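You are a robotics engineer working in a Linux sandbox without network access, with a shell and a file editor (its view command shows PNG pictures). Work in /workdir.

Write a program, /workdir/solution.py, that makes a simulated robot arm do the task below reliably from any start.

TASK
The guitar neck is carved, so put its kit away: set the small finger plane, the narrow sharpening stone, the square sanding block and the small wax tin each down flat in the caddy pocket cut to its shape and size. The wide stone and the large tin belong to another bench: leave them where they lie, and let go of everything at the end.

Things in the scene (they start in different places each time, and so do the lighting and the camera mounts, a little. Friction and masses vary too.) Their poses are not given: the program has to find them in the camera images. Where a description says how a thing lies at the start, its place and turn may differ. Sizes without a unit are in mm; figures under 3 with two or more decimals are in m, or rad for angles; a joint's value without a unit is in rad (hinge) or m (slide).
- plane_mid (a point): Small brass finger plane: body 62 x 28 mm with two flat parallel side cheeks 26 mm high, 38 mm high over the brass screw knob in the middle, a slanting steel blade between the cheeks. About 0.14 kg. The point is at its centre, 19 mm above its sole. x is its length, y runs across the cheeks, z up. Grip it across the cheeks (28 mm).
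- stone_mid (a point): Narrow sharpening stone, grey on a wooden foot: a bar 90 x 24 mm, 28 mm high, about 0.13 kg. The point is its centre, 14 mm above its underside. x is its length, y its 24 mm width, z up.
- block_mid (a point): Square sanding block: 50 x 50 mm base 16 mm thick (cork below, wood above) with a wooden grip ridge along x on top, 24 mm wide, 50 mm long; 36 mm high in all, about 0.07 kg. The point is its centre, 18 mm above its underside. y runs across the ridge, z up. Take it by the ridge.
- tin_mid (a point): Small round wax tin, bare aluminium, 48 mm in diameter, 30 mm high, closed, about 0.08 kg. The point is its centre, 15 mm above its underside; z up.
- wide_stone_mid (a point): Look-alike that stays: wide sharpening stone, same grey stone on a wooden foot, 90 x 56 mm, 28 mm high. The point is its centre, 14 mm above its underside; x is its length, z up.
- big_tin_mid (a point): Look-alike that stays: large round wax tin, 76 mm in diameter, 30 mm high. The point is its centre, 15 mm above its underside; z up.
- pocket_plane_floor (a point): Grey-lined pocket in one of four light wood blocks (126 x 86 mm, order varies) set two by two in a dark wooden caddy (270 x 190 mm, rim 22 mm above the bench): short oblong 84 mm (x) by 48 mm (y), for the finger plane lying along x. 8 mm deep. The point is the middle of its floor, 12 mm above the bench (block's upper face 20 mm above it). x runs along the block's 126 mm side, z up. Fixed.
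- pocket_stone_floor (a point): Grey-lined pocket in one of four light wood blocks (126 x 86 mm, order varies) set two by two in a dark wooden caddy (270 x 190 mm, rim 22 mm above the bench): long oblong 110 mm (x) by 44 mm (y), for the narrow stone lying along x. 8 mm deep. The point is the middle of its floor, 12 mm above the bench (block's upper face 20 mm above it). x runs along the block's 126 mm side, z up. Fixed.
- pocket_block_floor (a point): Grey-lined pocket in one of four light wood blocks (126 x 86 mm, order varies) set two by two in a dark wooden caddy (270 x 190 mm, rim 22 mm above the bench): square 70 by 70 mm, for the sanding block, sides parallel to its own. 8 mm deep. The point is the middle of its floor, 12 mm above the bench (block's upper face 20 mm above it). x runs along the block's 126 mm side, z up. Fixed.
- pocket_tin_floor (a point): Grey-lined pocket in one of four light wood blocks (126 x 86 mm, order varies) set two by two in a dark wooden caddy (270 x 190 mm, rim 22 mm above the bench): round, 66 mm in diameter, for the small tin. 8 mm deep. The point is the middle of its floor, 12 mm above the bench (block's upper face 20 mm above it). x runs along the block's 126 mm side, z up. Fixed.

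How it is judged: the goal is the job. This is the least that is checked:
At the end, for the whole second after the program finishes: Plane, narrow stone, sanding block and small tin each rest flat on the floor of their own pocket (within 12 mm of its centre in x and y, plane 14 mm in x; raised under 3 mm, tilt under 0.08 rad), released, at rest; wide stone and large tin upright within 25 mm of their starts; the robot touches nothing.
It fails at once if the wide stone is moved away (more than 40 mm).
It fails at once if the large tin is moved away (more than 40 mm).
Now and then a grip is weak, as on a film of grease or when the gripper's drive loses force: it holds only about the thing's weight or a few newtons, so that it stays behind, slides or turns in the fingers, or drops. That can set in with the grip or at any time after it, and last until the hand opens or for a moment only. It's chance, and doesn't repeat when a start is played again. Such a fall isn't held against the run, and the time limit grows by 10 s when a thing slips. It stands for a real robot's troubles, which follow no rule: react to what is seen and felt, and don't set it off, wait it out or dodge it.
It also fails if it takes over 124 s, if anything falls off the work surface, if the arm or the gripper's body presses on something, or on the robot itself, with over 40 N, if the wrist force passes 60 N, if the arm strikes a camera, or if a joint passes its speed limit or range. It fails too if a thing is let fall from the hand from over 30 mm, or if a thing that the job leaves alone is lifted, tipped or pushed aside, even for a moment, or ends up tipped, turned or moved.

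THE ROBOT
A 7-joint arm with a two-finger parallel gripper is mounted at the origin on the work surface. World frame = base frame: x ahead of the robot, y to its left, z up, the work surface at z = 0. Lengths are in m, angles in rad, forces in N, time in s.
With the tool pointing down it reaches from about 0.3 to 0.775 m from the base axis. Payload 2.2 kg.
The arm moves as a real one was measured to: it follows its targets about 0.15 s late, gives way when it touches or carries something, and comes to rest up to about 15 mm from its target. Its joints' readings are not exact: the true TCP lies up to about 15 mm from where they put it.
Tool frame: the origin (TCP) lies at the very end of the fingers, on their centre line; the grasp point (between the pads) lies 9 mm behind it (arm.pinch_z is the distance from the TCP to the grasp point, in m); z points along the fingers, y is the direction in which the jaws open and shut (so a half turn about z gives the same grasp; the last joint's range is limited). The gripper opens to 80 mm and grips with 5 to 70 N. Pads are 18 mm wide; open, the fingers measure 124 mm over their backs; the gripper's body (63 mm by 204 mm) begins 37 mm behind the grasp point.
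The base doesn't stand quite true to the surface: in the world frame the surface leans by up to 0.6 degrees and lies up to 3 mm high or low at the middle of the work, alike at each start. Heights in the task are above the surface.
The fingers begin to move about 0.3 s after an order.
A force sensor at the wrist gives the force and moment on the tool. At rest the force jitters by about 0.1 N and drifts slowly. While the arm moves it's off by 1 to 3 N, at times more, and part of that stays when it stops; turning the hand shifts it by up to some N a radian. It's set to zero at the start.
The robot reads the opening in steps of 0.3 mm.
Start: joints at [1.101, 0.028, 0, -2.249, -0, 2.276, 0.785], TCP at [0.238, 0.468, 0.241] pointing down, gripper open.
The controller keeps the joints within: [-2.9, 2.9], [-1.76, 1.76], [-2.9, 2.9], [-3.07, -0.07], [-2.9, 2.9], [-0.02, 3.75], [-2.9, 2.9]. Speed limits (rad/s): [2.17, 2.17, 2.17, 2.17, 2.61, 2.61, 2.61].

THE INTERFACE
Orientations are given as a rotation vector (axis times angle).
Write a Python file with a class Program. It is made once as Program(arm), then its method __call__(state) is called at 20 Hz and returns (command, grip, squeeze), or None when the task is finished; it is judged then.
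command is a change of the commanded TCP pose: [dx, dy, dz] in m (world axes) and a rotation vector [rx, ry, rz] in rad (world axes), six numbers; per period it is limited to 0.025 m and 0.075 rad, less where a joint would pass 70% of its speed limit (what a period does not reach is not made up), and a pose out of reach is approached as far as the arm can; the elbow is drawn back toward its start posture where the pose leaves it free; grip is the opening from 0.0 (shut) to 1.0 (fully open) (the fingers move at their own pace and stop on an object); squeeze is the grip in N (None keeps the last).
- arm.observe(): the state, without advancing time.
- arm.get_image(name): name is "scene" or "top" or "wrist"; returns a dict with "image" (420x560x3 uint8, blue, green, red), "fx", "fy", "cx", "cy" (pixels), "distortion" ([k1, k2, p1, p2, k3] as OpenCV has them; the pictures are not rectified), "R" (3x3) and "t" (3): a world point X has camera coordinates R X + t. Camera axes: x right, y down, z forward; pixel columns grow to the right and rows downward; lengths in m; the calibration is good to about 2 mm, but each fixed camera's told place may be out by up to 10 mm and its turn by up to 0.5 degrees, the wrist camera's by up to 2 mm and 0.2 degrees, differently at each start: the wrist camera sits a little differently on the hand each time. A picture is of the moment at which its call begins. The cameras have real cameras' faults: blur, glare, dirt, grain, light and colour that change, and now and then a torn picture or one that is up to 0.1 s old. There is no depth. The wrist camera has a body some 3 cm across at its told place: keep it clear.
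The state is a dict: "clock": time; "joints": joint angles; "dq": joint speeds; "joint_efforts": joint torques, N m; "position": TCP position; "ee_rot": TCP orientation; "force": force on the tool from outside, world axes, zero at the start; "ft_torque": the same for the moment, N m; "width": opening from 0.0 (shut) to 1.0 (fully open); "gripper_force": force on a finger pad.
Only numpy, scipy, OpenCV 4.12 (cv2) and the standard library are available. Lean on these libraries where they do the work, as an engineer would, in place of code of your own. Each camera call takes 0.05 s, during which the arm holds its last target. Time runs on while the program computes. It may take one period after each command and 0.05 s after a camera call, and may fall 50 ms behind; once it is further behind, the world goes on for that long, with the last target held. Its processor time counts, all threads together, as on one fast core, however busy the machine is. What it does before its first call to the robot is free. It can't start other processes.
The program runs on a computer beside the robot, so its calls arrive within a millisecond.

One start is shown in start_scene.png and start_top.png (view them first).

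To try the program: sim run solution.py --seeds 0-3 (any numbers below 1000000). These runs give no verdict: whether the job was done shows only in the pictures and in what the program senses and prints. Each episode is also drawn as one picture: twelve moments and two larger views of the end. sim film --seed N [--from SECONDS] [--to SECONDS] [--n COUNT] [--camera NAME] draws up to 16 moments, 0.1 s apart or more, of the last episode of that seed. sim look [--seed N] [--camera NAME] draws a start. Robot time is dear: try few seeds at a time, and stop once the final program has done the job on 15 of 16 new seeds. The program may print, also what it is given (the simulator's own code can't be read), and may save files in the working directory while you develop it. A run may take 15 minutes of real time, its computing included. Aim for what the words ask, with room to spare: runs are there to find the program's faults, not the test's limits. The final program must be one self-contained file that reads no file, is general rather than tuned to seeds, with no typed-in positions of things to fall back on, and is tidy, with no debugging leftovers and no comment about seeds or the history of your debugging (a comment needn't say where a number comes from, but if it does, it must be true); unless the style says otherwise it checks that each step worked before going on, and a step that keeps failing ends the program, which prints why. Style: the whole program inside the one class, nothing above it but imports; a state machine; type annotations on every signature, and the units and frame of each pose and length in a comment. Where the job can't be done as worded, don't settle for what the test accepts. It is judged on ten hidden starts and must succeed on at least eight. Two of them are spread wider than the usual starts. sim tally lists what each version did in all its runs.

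View /workdir/start_scene.png

View /workdir/start_top.png

```bash
cd /workdir; ls -la; sim --help; sim run --help; sim look --help; sim film --help; nproc; python3 -c "import cv2,scipy,numpy;print(cv2.__version__,scipy.__version__,numpy.__version__)"
```

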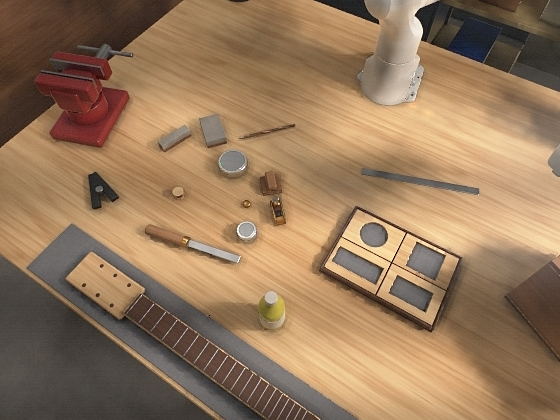

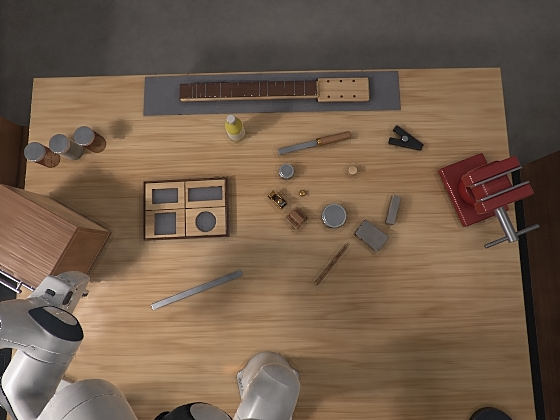

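```text
total 672
drwxr-xr-x  3 agent agent   4096 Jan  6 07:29 .
drwxr-xr-x 23 root  root    4096 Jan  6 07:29 ..
drwxr-xr-x  2 agent agent   4096 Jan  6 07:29 pics
-rw-r--r--  1 agent agent 377121 Jan  1  1970 start_scene.png
-rw-r--r--  1 agent agent 294639 Jan  1  1970 start_top.png
usage: sim [-h] {run,look,film,tally} ...

positional arguments:
  {run,look,film,tally}

options:
  -h, --help            show this help message and exit
usage: sim run [-h] [--seeds SEEDS] [--film] program

positional arguments:
  program

options:
  -h, --help     show this help message and exit
  --seeds SEEDS
  --film
usage: sim look [-h] [--seed SEED] [--camera CAMERA]

options:
  -h, --help       show this help message and exit
  --seed SEED
  --camera CAMERA
usage: sim film [-h] [--seed SEED] [--from START] [--to STOP] [--n N]
                [--camera CAMERA]

options:
  -h, --help       show this help message and exit
  --seed SEED
  --from START
  --to STOP
  --n N
  --camera CAMERA
4
4.12.0 1.16.1 2.3.5
```

```bash
cd /workdir; for s in 0 1 2 3 4 5; do sim look --seed $s --camera top; done; sim look --seed 0 --camera wrist; sim look --seed 0; ls pics; sim tally
```

```text
picture: /workdir/pics/look_1.png
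picture: /workdir/pics/look_2.png
picture: /workdir/pics/look_3.png
picture: /workdir/pics/look_4.png
picture: /workdir/pics/look_5.png
picture: /workdir/pics/look_6.png
picture: /workdir/pics/look_7.png
picture: /workdir/pics/look_8.png
look_1.png
look_2.png
look_3.png
look_4.png
look_5.png
look_6.png
look_7.png
look_8.png
no runs yet
```

```bash
cd /workdir; python3 -c "
import cv2,numpy as np
im=[cv2.imread(f'pics/look_{i}.png') for i in range(1,9)]
print([i.shape for i in im])
cv2.imwrite('m.png',np.vstack([np.hstack(im[0:3]),np.hstack(im[3:6])]))
cv2.imwrite('m2.png',np.hstack(im[6:8]))"
```

View /workdir/m.png

View /workdir/m2.png

```text
[(420, 560, 3), (420, 560, 3), (420, 560, 3), (420, 560, 3), (420, 560, 3), (420, 560, 3), (420, 560, 3), (420, 560, 3)]
```

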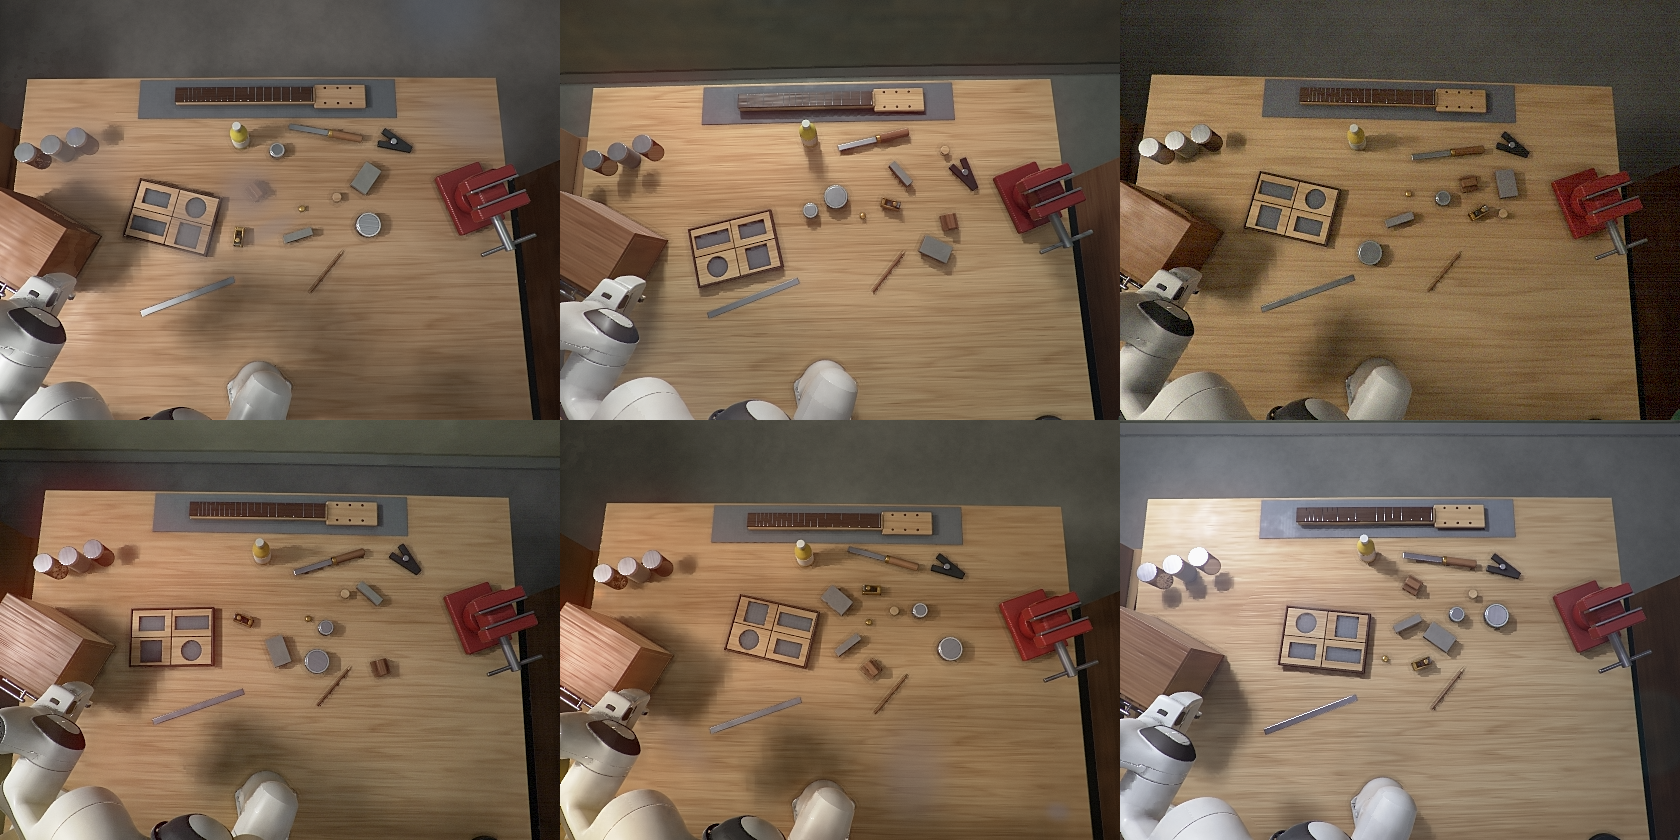

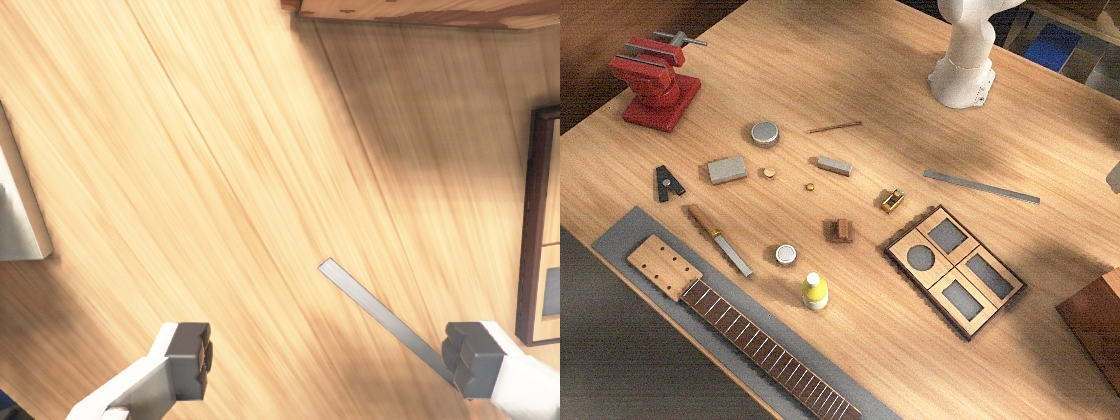

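```bash
cd /workdir; mkdir -p data dev; cat > dev/probe.py <<'E'
import numpy as np, pickle, time, os
from scipy.spatial.transform import Rotation as Rot
class Program:
    def __init__(s, arm):
        s.arm=arm; s.g=s.run(); s.log=[]; s.shots=[]
    def __call__(s, st):
        s.st=st; s.log.append(dict(st, cmd=getattr(s,'p',None)))
        return next(s.g,None)
    def shot(s,n):
        st=s.arm.observe(); d=s.arm.get_image(n); d['st']=st; d['name']=n; s.shots.append(d); return d
    def go(s,p,R,v=0.3,wait=12):
        p=np.array(p); p0=s.p.copy(); R0=s.R; rv=(R*R0.inv()).as_rotvec()
        n=int(max(np.linalg.norm(p-p0)/v*1.5,np.linalg.norm(rv)/1.2*1.5,0.3)*20)+1
        for i in range(1,n+1):
            u=i/n; u=u*u*(3-2*u); q=p0+(p-p0)*u; Q=Rot.from_rotvec(rv*u)*R0
            c=np.r_[q-s.p,(Q*s.R.inv()).as_rotvec()]; s.p=q; s.R=Q
            yield c,1.0,None
        for i in range(wait): yield np.zeros(6),1.0,None
        print('target',p,'err',(s.st['position']-p).round(4),(Rot.from_rotvec(s.st['ee_rot'])*R.inv()).as_rotvec().round(4),np.round(s.st['joints'],2),np.round(s.st['force'],2))
    def run(s):
        print(s.st, s.arm.pinch_z, [a for a in dir(s.arm) if a[0]!='_'])
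        s.p=np.array(s.st['position']); s.R=Rot.from_rotvec(s.st['ee_rot'])
        for n in ('top','scene','wrist'):
            d=s.shot(n); print(n,{k:v for k,v in d.items() if k not in('image','st')}, -np.array(d['R']).T@d['t'])
        Rt=s.R.as_matrix(); print('cam in tool', Rt.T@(-np.array(d['R']).T@d['t']-s.p), Rt.T@np.array(d['R']).T)
        D=Rot.from_rotvec([np.pi,0,0])
        yield from s.go([0.45,0.2,0.28],D); s.shot('wrist')
        yield from s.go([0.5,-0.05,0.28],D); s.shot('wrist');s.shot('top');s.shot('scene')
        yield from s.go([0.5,-0.2,0.28],D); s.shot('wrist')
        yield from s.go([0.5,-0.15,0.14],D); s.shot('wrist')
        pickle.dump((s.shots,s.log),open('data/probe_%d.pkl'%len(os.listdir('data')),'wb'))
E
sim run dev/probe.py --seeds 0; ls data pics
```

```text
seed 0: ran (8.75 s)
  peaks (forces smoothed over 0.04 s; joint_speed as a share of its limit): {'wrist_N': 1.97, 'joint_speed': 0.29}
  printed:
    {'clock': 0.0, 'joints': array([ 1.10089425e+00,  3.09564381e-02,  1.11053457e-04, -2.24815805e+00,
           -3.74436958e-07,  2.27634925e+00,  7.85410902e-01]), 'dq': array([-8.55322689e-04, -1.99453021e-04, -8.98490514e-04, -1.37369804e-04,
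            4.87238513e-04,  1.18546822e-03,  9.59814900e-05]), 'joint_efforts': array([-1.36266289e-01, -3.02684889e+01, -1.18796490e-02,  2.11654704e+01,
            4.64486550e-01,  2.38568303e+00, -2.86732223e-02]), 'position': array([0.23763881, 0.46806712, 0.23969376]), 'ee_rot': array([ 2.67623788,  1.64264161, -0.00370278]), 'force': array([0., 0., 0.]), 'ft_torque': array([-0.00373422, -0.00241543, -0.00561686]), 'gripper_force': 0.0, 'width': 1.0017391304347827} 0.0088 ['PlanningError', 'get_image', 'observe', 'pinch_z']
    top {'fx': 378.0991666666667, 'fy': 377.6208333333334, 'cx': 283.57166666666666, 'cy': 209.75083333333333, 'distortion': array([-0.0562 ,  0.06441,  0.0006 ,  0.00081, -0.02084]), 'R': array([[-0.01014984, -0.99993229, -0.00569108],
           [-0.98601695,  0.01095499, -0.16628456],
           [ 0.16633565,  0.00392374, -0.98606139]]), 't': array([-0.06788046,  0.52626539,  1.10551926]), 'name': 'top'} [ 0.33433036 -0.07797887  1.17723335]
    scene {'fx': 431.97875, 'fy': 431.97875, 'cx': 276.805, 'cy': 189.98749999999998, 'distortion': array([0., 0., 0., 0., 0.]), 'R': array([[-0.59827562,  0.80113213,  0.0159244 ],
           [ 0.68037738,  0.51839451, -0.51802873],
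           [-0.42326458, -0.29908936, -0.85521497]]), 't': array([ 0.34659247, -0.29080674,  1.308697  ]), 'name': 'scene'} [0.95914124 0.2645036  0.96305175]
    wrist {'fx': 338.4325, 'fy': 338.0125, 'cx': 282.92125000000004, 'cy': 212.86875, 'distortion': array([-0.05493,  0.06503,  0.00039,  0.0004 , -0.02088]), 'R': array([[ 8.91860984e-01, -4.52309610e-01, -4.14082389e-05],
           [-4.19157547e-01, -8.26526369e-01,  3.75714137e-01],
           [-1.69973340e-01, -3.35067423e-01, -9.26735607e-01]]), 't': array([0.01405515, 0.43988758, 0.53439112]), 'name': 'wrist'} [0.26267921 0.54899302 0.32996788]
    cam in tool [ 0.08324426 -0.01430899 -0.0905046 ] [[ 4.51535917e-04 -9.27770902e-01 -3.73150036e-01]
     [ 9.99999897e-01  4.32745384e-04  1.34121104e-04]
     [ 3.70452978e-05 -3.73150058e-01  9.27771002e-01]]
    target [0.45 0.2  0.28] err [-0.0003  0.0006 -0.0015] [ 0.0148 -0.02    0.0216] [ 0.63 -0.13 -0.21 -2.34 -0.03  2.23  1.2 ] [ 0.24 -0.35 -0.1 ]
    target [ 0.5  -0.05  0.28] err [-0.0008 -0.0003 -0.001 ] [-0.0096 -0.0181 -0.0113] [ 0.22 -0.11 -0.31 -2.3  -0.05  2.22  0.73] [ 0.44 -0.26 -0.27]
    target [ 0.5  -0.2   0.28] err [ 0.0001 -0.0017 -0.0017] [-0.0224 -0.0185 -0.0075] [-0.07  0.01 -0.3  -2.18 -0.02  2.21  0.42] [ 0.59 -0.31  0.14]
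    target [ 0.5  -0.15  0.14] err [-0.0011 -0.0014 -0.0032] [-0.0031  0.0165  0.0243] [-0.14  0.22 -0.15 -2.31  0.04  2.51  0.44] [ 0.38 -0.24  0.05]
seed 0 drawn, picture: /workdir/pics/film_1_0.png
1 run
data:
probe_0.pkl

pics:
film_1_0.png
look_1.png
look_2.png
look_3.png
look_4.png
look_5.png
look_6.png
look_7.png
look_8.png
```

```bash
cd /workdir; python3 -c "
import cv2,numpy as np,pickle
from scipy.spatial.transform import Rotation as Rot
np.set_printoptions(precision=4,suppress=True,linewidth=200)
sh,log=pickle.load(open('data/probe_0.pkl','rb'))
w=[d for d in sh if d['name']=='wrist']
for d in w:
  Rt=Rot.from_rotvec(d['st']['ee_rot']).as_matrix(); print(Rt.T@(-d['R'].T@d['t']-d['st']['position']), Rot.from_matrix(Rt.T@d['R'].T).as_rotvec())
im=[cv2.resize(d['image'],None,fx=1.5,fy=1.5,interpolation=cv2.INTER_CUBIC) for d in w[1:]]
cv2.imwrite('m.png',np.vstack([np.hstack(im[:2]),np.hstack(im[2:])]))
for l in log[1:]: print(round(l['clock'],2),l['cmd'],l['position']-l['cmd'],(Rot.from_rotvec(l['ee_rot'])*Rot.from_rotvec([np.pi,0,0]).inv()).as_rotvec(),l['force'])
" | awk 'NR<6 || NR%3==0'
```

View /workdir/m.png

```text
[ 0.0832 -0.0143 -0.0905] [-0.3    -0.3     1.5494]
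[ 0.0832 -0.0143 -0.0905] [-0.3    -0.3     1.5495]
[ 0.0832 -0.0143 -0.0905] [-0.3    -0.3     1.5495]
[ 0.0832 -0.0143 -0.0905] [-0.3    -0.3     1.5494]
[ 0.0832 -0.0143 -0.0905] [-0.3    -0.2999  1.5495]
0.2 [0.2381 0.4674 0.2398] [-0.0005  0.0006 -0.0001] [-0.0015  0.0025  1.101 ] [-0.1663  0.0151 -0.0857]
0.35 [0.2453 0.4584 0.2412] [-0.0075  0.0096 -0.0015] [-0.0015  0.0025  1.1006] [-0.5724  0.6434  0.158 ]
0.5 [0.2597 0.4402 0.2439] [-0.0142  0.0231 -0.0047] [-0.0024  0.0034  1.0825] [-1.1282  1.0333  0.3098]
0.65 [0.2797 0.4149 0.2477] [-0.0149  0.032  -0.0088] [-0.0043  0.0061  1.0195] [-0.7092  1.7744 -0.2991]
0.8 [0.3038 0.3846 0.2522] [-0.0158  0.0371 -0.0097] [-0.0017  0.0046  0.9219] [-0.7622  0.776  -0.8799]
0.95 [0.3302 0.3512 0.2573] [-0.0174  0.0395 -0.0089] [0.0051 0.0004 0.801 ] [-0.7689 -0.405  -0.7308]
1.1 [0.3574 0.3168 0.2624] [-0.0178  0.0387 -0.0083] [ 0.0083 -0.0033  0.6667] [ 0.0753  0.0918 -0.3426]
1.25 [0.3839 0.2835 0.2674] [-0.0172  0.036  -0.0076] [ 0.0098 -0.006   0.527 ] [-0.1488  0.0905  0.0062]
1.4 [0.4079 0.2531 0.272 ] [-0.0156  0.0316 -0.007 ] [ 0.0114 -0.0089  0.3901] [ 0.4637  1.1456 -0.3255]
1.55 [0.4279 0.2279 0.2758] [-0.0142  0.025  -0.0077] [ 0.0144 -0.0125  0.2643] [0.2292 0.1548 0.11  ]
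1.7 [0.4423 0.2097 0.2785] [-0.0109  0.0175 -0.0064] [ 0.0175 -0.0159  0.1579] [ 0.5514 -0.5911 -0.1783]
1.85 [0.4495 0.2006 0.2799] [-0.0058  0.0085 -0.0029] [ 0.0196 -0.019   0.0793] [ 1.1696 -1.0157 -0.2144]
2.0 [0.45 0.2  0.28] [-0.0006  0.0003 -0.0006] [ 0.0198 -0.0202  0.0361] [ 0.7458 -0.9849  0.2308]
2.15 [0.45 0.2  0.28] [-0.0002  0.     -0.0011] [ 0.0186 -0.0192  0.0246] [ 0.2074 -0.1498 -0.3949]
2.3 [0.45 0.2  0.28] [-0.0007  0.0013 -0.0016] [ 0.0165 -0.0189  0.0231] [ 0.08    0.0432 -0.0924]
2.45 [0.45 0.2  0.28] [-0.0004  0.0008 -0.0016] [ 0.0152 -0.0198  0.022 ] [ 0.2123 -0.1358 -0.1505]
2.65 [0.4508 0.1958 0.28  ] [-0.001   0.0046 -0.0014] [ 0.0137 -0.0208  0.0212] [ 0.4211 -0.1733 -0.1675]
2.8 [0.4548 0.1758 0.28  ] [-0.0037  0.021  -0.0014] [ 0.0127 -0.0199  0.0136] [ 0.3546  0.7686 -0.5536]
2.95 [0.4613 0.1436 0.28  ] [-0.0039  0.0356 -0.0019] [ 0.0089 -0.0166 -0.0096] [0.3817 1.1243 0.3935]
3.1 [0.4693 0.1036 0.28  ] [-0.0011  0.0413 -0.0026] [ 0.0037 -0.0128 -0.0196] [1.1038 1.3997 0.4313]
3.25 [0.4779 0.0606 0.28  ] [ 0.0006  0.0413 -0.0033] [ 0.0015 -0.0106 -0.0242] [ 0.6407 -0.3452  0.2037]
3.4 [0.4862 0.0191 0.28  ] [-0.0004  0.0382 -0.0031] [ 0.0018 -0.0111 -0.0258] [ 0.0614 -0.911   0.5499]
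3.55 [ 0.4932 -0.0162  0.28  ] [-0.0042  0.0316 -0.0034] [ 0.0042 -0.0104 -0.0257] [ 0.8422 -1.4388 -1.1932]
3.7 [ 0.4982 -0.0408  0.28  ] [-0.0064  0.0214 -0.0009] [ 0.006  -0.0166 -0.0235] [ 0.2323 -1.4373  0.3427]
3.85 [ 0.5  -0.05  0.28] [-0.0049  0.0071  0.001 ] [ 0.0025 -0.0217 -0.02  ] [ 0.849  -1.3758  0.336 ]
4.0 [ 0.5  -0.05  0.28] [-0.0022 -0.0019 -0.0002] [-0.0025 -0.0199 -0.0166] [ 0.107  -0.8628 -0.1579]
4.15 [ 0.5  -0.05  0.28] [-0.001  -0.     -0.0014] [-0.0059 -0.0176 -0.0114] [ 0.5001 -0.2543 -0.1787]
4.3 [ 0.5  -0.05  0.28] [-0.0007  0.0007 -0.0012] [-0.008  -0.0178 -0.0096] [ 0.5299 -0.2144  0.0189]
4.45 [ 0.5  -0.05  0.28] [-0.0008 -0.0003 -0.001 ] [-0.0096 -0.0181 -0.0113] [ 0.4357 -0.2605 -0.2712]
4.75 [ 0.5    -0.0638  0.28  ] [-0.0008  0.0129 -0.0007] [-0.0117 -0.0185 -0.0113] [0.3382 0.1951 0.2019]
4.9 [ 0.5    -0.0975  0.28  ] [-0.0014  0.0341 -0.0007] [-0.013  -0.0184 -0.0117] [0.837  1.0097 0.186 ]
5.05 [ 0.5   -0.139  0.28 ] [-0.0025  0.0397  0.0001] [-0.0168 -0.02   -0.0145] [ 0.4329  0.1197 -0.4254]
5.2 [ 0.5    -0.1766  0.28  ] [-0.0044  0.0318  0.0008] [-0.0206 -0.0224 -0.0171] [ 0.4931 -1.9133 -0.7603]
5.35 [ 0.5    -0.1983  0.28  ] [-0.0048  0.0162  0.0008] [-0.0222 -0.0253 -0.0172] [ 0.3817 -1.3626  0.6296]
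5.5 [ 0.5  -0.2   0.28] [-0.0031 -0.0026 -0.0005] [-0.0232 -0.0241 -0.0154] [-0.1302 -2.0806  0.0342]
5.65 [ 0.5  -0.2   0.28] [-0.0007 -0.0035 -0.0019] [-0.023  -0.0198 -0.0111] [ 0.2478 -0.4397  0.1094]
5.8 [ 0.5  -0.2   0.28] [ 0.0006 -0.0005 -0.0018] [-0.0226 -0.0187 -0.0051] [ 0.607   0.037  -0.0539]
5.95 [ 0.5  -0.2   0.28] [ 0.0003 -0.0014 -0.0017] [-0.0225 -0.0185 -0.0069] [ 0.6443 -0.4532  0.0913]
6.15 [ 0.5    -0.1976  0.2732] [ 0.0001 -0.0042  0.0051] [-0.0223 -0.0185 -0.0076] [ 0.3888 -0.3493 -0.0232]
6.3 [ 0.5    -0.187   0.2437] [-0.     -0.012   0.0308] [-0.0191 -0.0119 -0.0048] [ 0.0582 -1.7918  2.0056]
6.45 [ 0.5    -0.1725  0.203 ] [-0.0035 -0.0141  0.0454] [-0.0056  0.0156  0.0059] [ 0.3094 -0.4374  1.1862]
6.6 [ 0.5    -0.1588  0.1646] [-0.0043 -0.0118  0.0393] [-0.0017  0.0249  0.0217] [-0.1381 -0.8117 -0.5632]
6.75 [ 0.5    -0.1506  0.1418] [-0.0044 -0.0063  0.0202] [-0.0027  0.0275  0.0285] [ 0.2937 -0.3153 -1.0381]
6.9 [ 0.5  -0.15  0.14] [-0.0028  0.0002 -0.0022] [-0.0055  0.0264  0.0297] [ 0.2017  0.2591 -0.6815]
7.05 [ 0.5  -0.15  0.14] [-0.0016 -0.0006 -0.0049] [-0.0067  0.0212  0.0272] [ 0.3298 -0.5038  0.1154]
7.2 [ 0.5  -0.15  0.14] [-0.0014 -0.0022 -0.0034] [-0.0054  0.0175  0.0236] [ 0.3091 -0.3085  0.091 ]
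7.35 [ 0.5  -0.15  0.14] [-0.0012 -0.0016 -0.0032] [-0.0037  0.0166  0.0241] [ 0.5613 -0.2131  0.0417]
```

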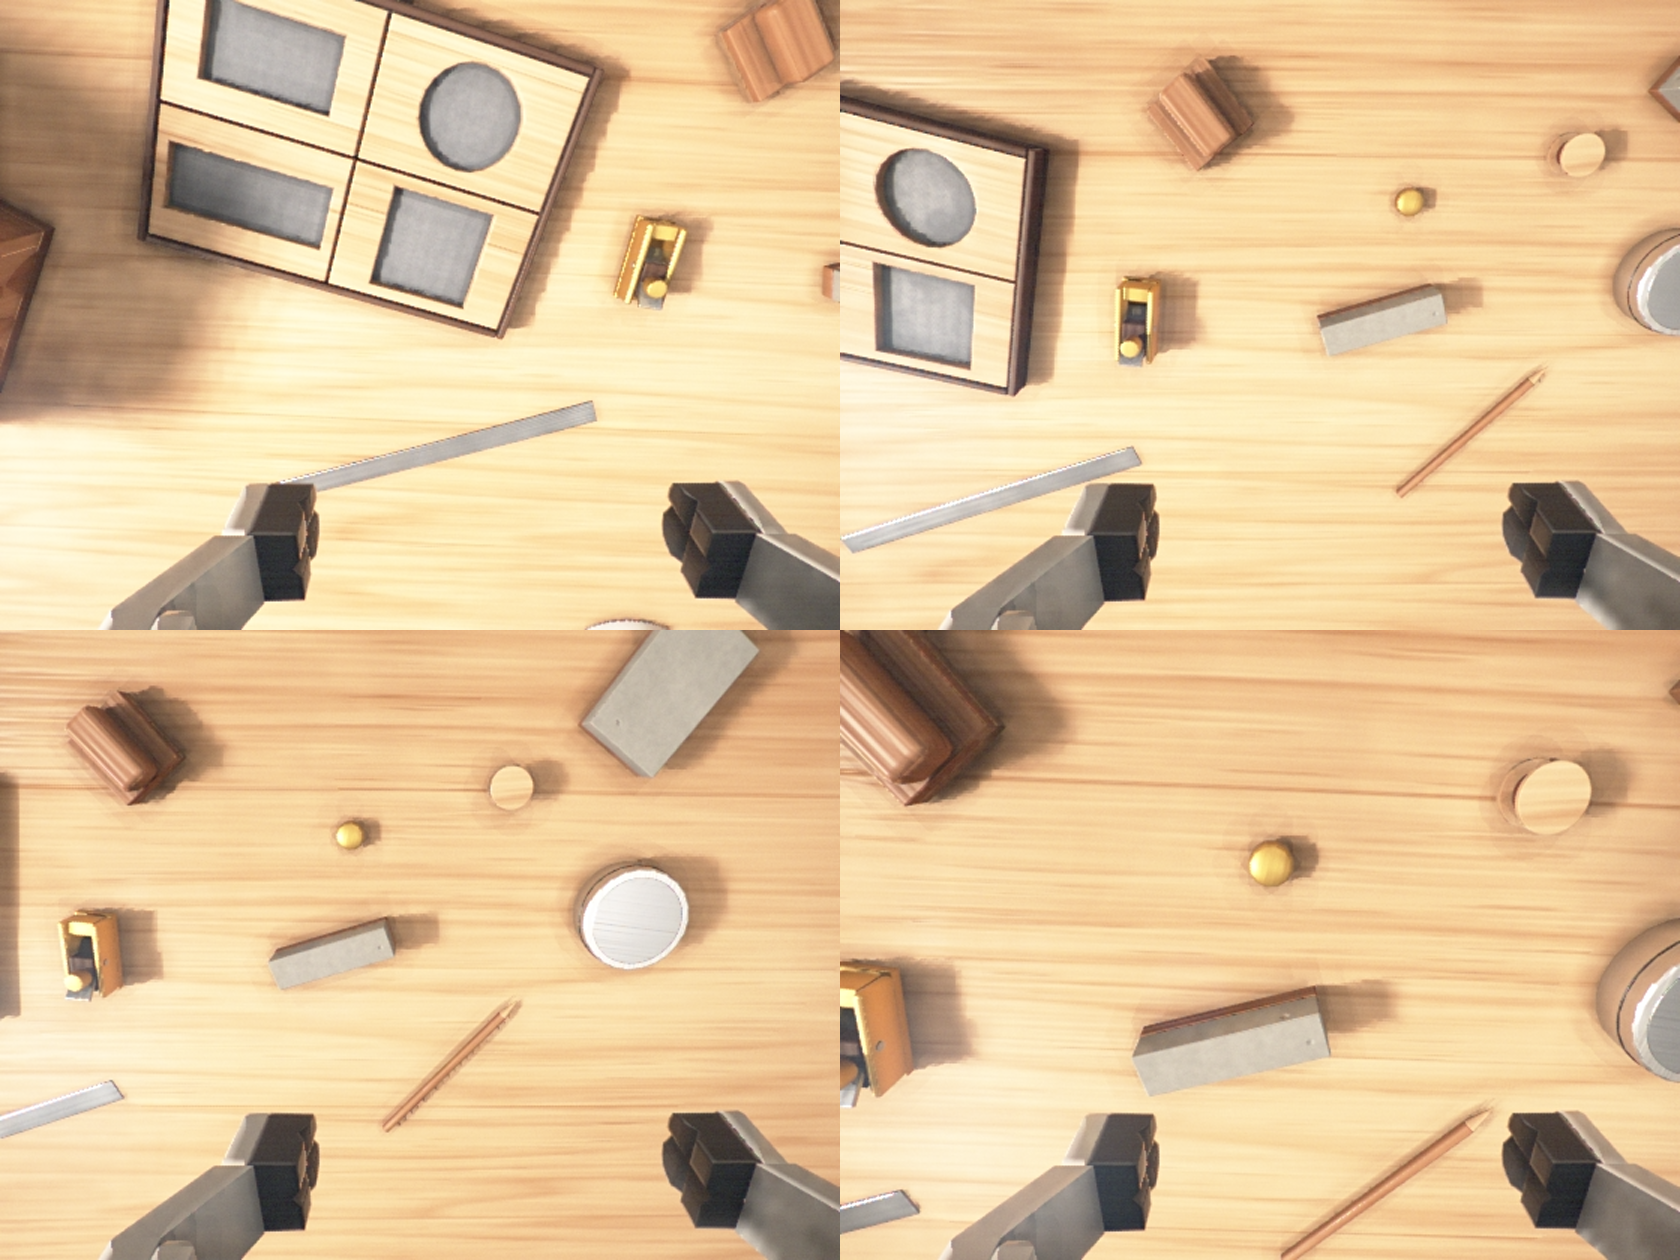

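```bash
cd /workdir; python3 - <<'E'
s=open('dev/probe.py').read()
i=s.index('    def run(s):')
s=s[:i]+'''    def run(s):
        s.p=np.array(s.st['position']); s.R=Rot.from_rotvec(s.st['ee_rot'])
        for n in ('top','top','scene'): d=s.shot(n)
        D=Rot.from_rotvec([0,-0.38,0])*Rot.from_rotvec([np.pi,0,0])
        off=D.apply([0.0832,-0.0143,-0.0905])
        for y in (0.22,-0.02,-0.26):
            yield from s.go(np.array([0.54,y,0.43])-off,D,v=0.4,wait=8); s.shot('wrist'); s.shot('wrist')
        pickle.dump((s.shots,s.log),open('data/survey_%d.pkl'%time.time_ns(),'wb'))
'''
open('dev/probe2.py','w').write(s)
E
sim run dev/probe2.py --seeds 0-7 | grep -v target; ls data; python3 -c "
import cv2,numpy as np,pickle,glob
rows=[]
for f in sorted(glob.glob('data/survey*')):
  sh,log=pickle.load(open(f,'rb')); rows.append(np.hstack([sh[i]['image'] for i in (3,5,7)]))
cv2.imwrite('m.png',np.vstack(rows[:4]));cv2.imwrite('m2.png',np.vstack(rows[4:]))"
```

View /workdir/m.png

View /workdir/m2.png

```text
seed 0: ran (6.3 s)
  peaks (forces smoothed over 0.04 s; joint_speed as a share of its limit): {'wrist_N': 2.35, 'joint_speed': 0.44}
  printed:
seed 1: ran (6.3 s)
  peaks (forces smoothed over 0.04 s; joint_speed as a share of its limit): {'wrist_N': 2.35, 'joint_speed': 0.44}
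  printed:
seed 2: ran (6.3 s)
  peaks (forces smoothed over 0.04 s; joint_speed as a share of its limit): {'wrist_N': 2.35, 'joint_speed': 0.44}
  printed:
seed 3: ran (6.3 s)
  peaks (forces smoothed over 0.04 s; joint_speed as a share of its limit): {'wrist_N': 2.35, 'joint_speed': 0.44}
  printed:
seed 4: ran (6.3 s)
  peaks (forces smoothed over 0.04 s; joint_speed as a share of its limit): {'wrist_N': 2.35, 'joint_speed': 0.44}
  printed:
seed 5: ran (6.3 s)
  peaks (forces smoothed over 0.04 s; joint_speed as a share of its limit): {'wrist_N': 2.35, 'joint_speed': 0.44}
  printed:
seed 6: ran (6.3 s)
  peaks (forces smoothed over 0.04 s; joint_speed as a share of its limit): {'wrist_N': 2.35, 'joint_speed': 0.44}
  printed:
seed 7: ran (6.3 s)
  peaks (forces smoothed over 0.04 s; joint_speed as a share of its limit): {'wrist_N': 2.35, 'joint_speed': 0.44}
  printed:
seed 0 drawn, picture: /workdir/pics/film_9_0.png
seed 1 drawn, picture: /workdir/pics/film_9_1.png
seed 2 drawn, picture: /workdir/pics/film_9_2.png
seed 3 drawn, picture: /workdir/pics/film_9_3.png
seed 4 drawn, picture: /workdir/pics/film_9_4.png
seed 5 drawn, picture: /workdir/pics/film_9_5.png
seed 6 drawn, picture: /workdir/pics/film_9_6.png
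seed 7 drawn, picture: /workdir/pics/film_9_7.png
8 run
probe_0.pkl
survey_1799220858322923829.pkl
survey_1799220858386660628.pkl
survey_1799220858414817276.pkl
survey_1799220858769872700.pkl
survey_1799220867323413593.pkl
survey_1799220867372701523.pkl
survey_1799220868223148821.pkl
survey_1799220868547236812.pkl
```

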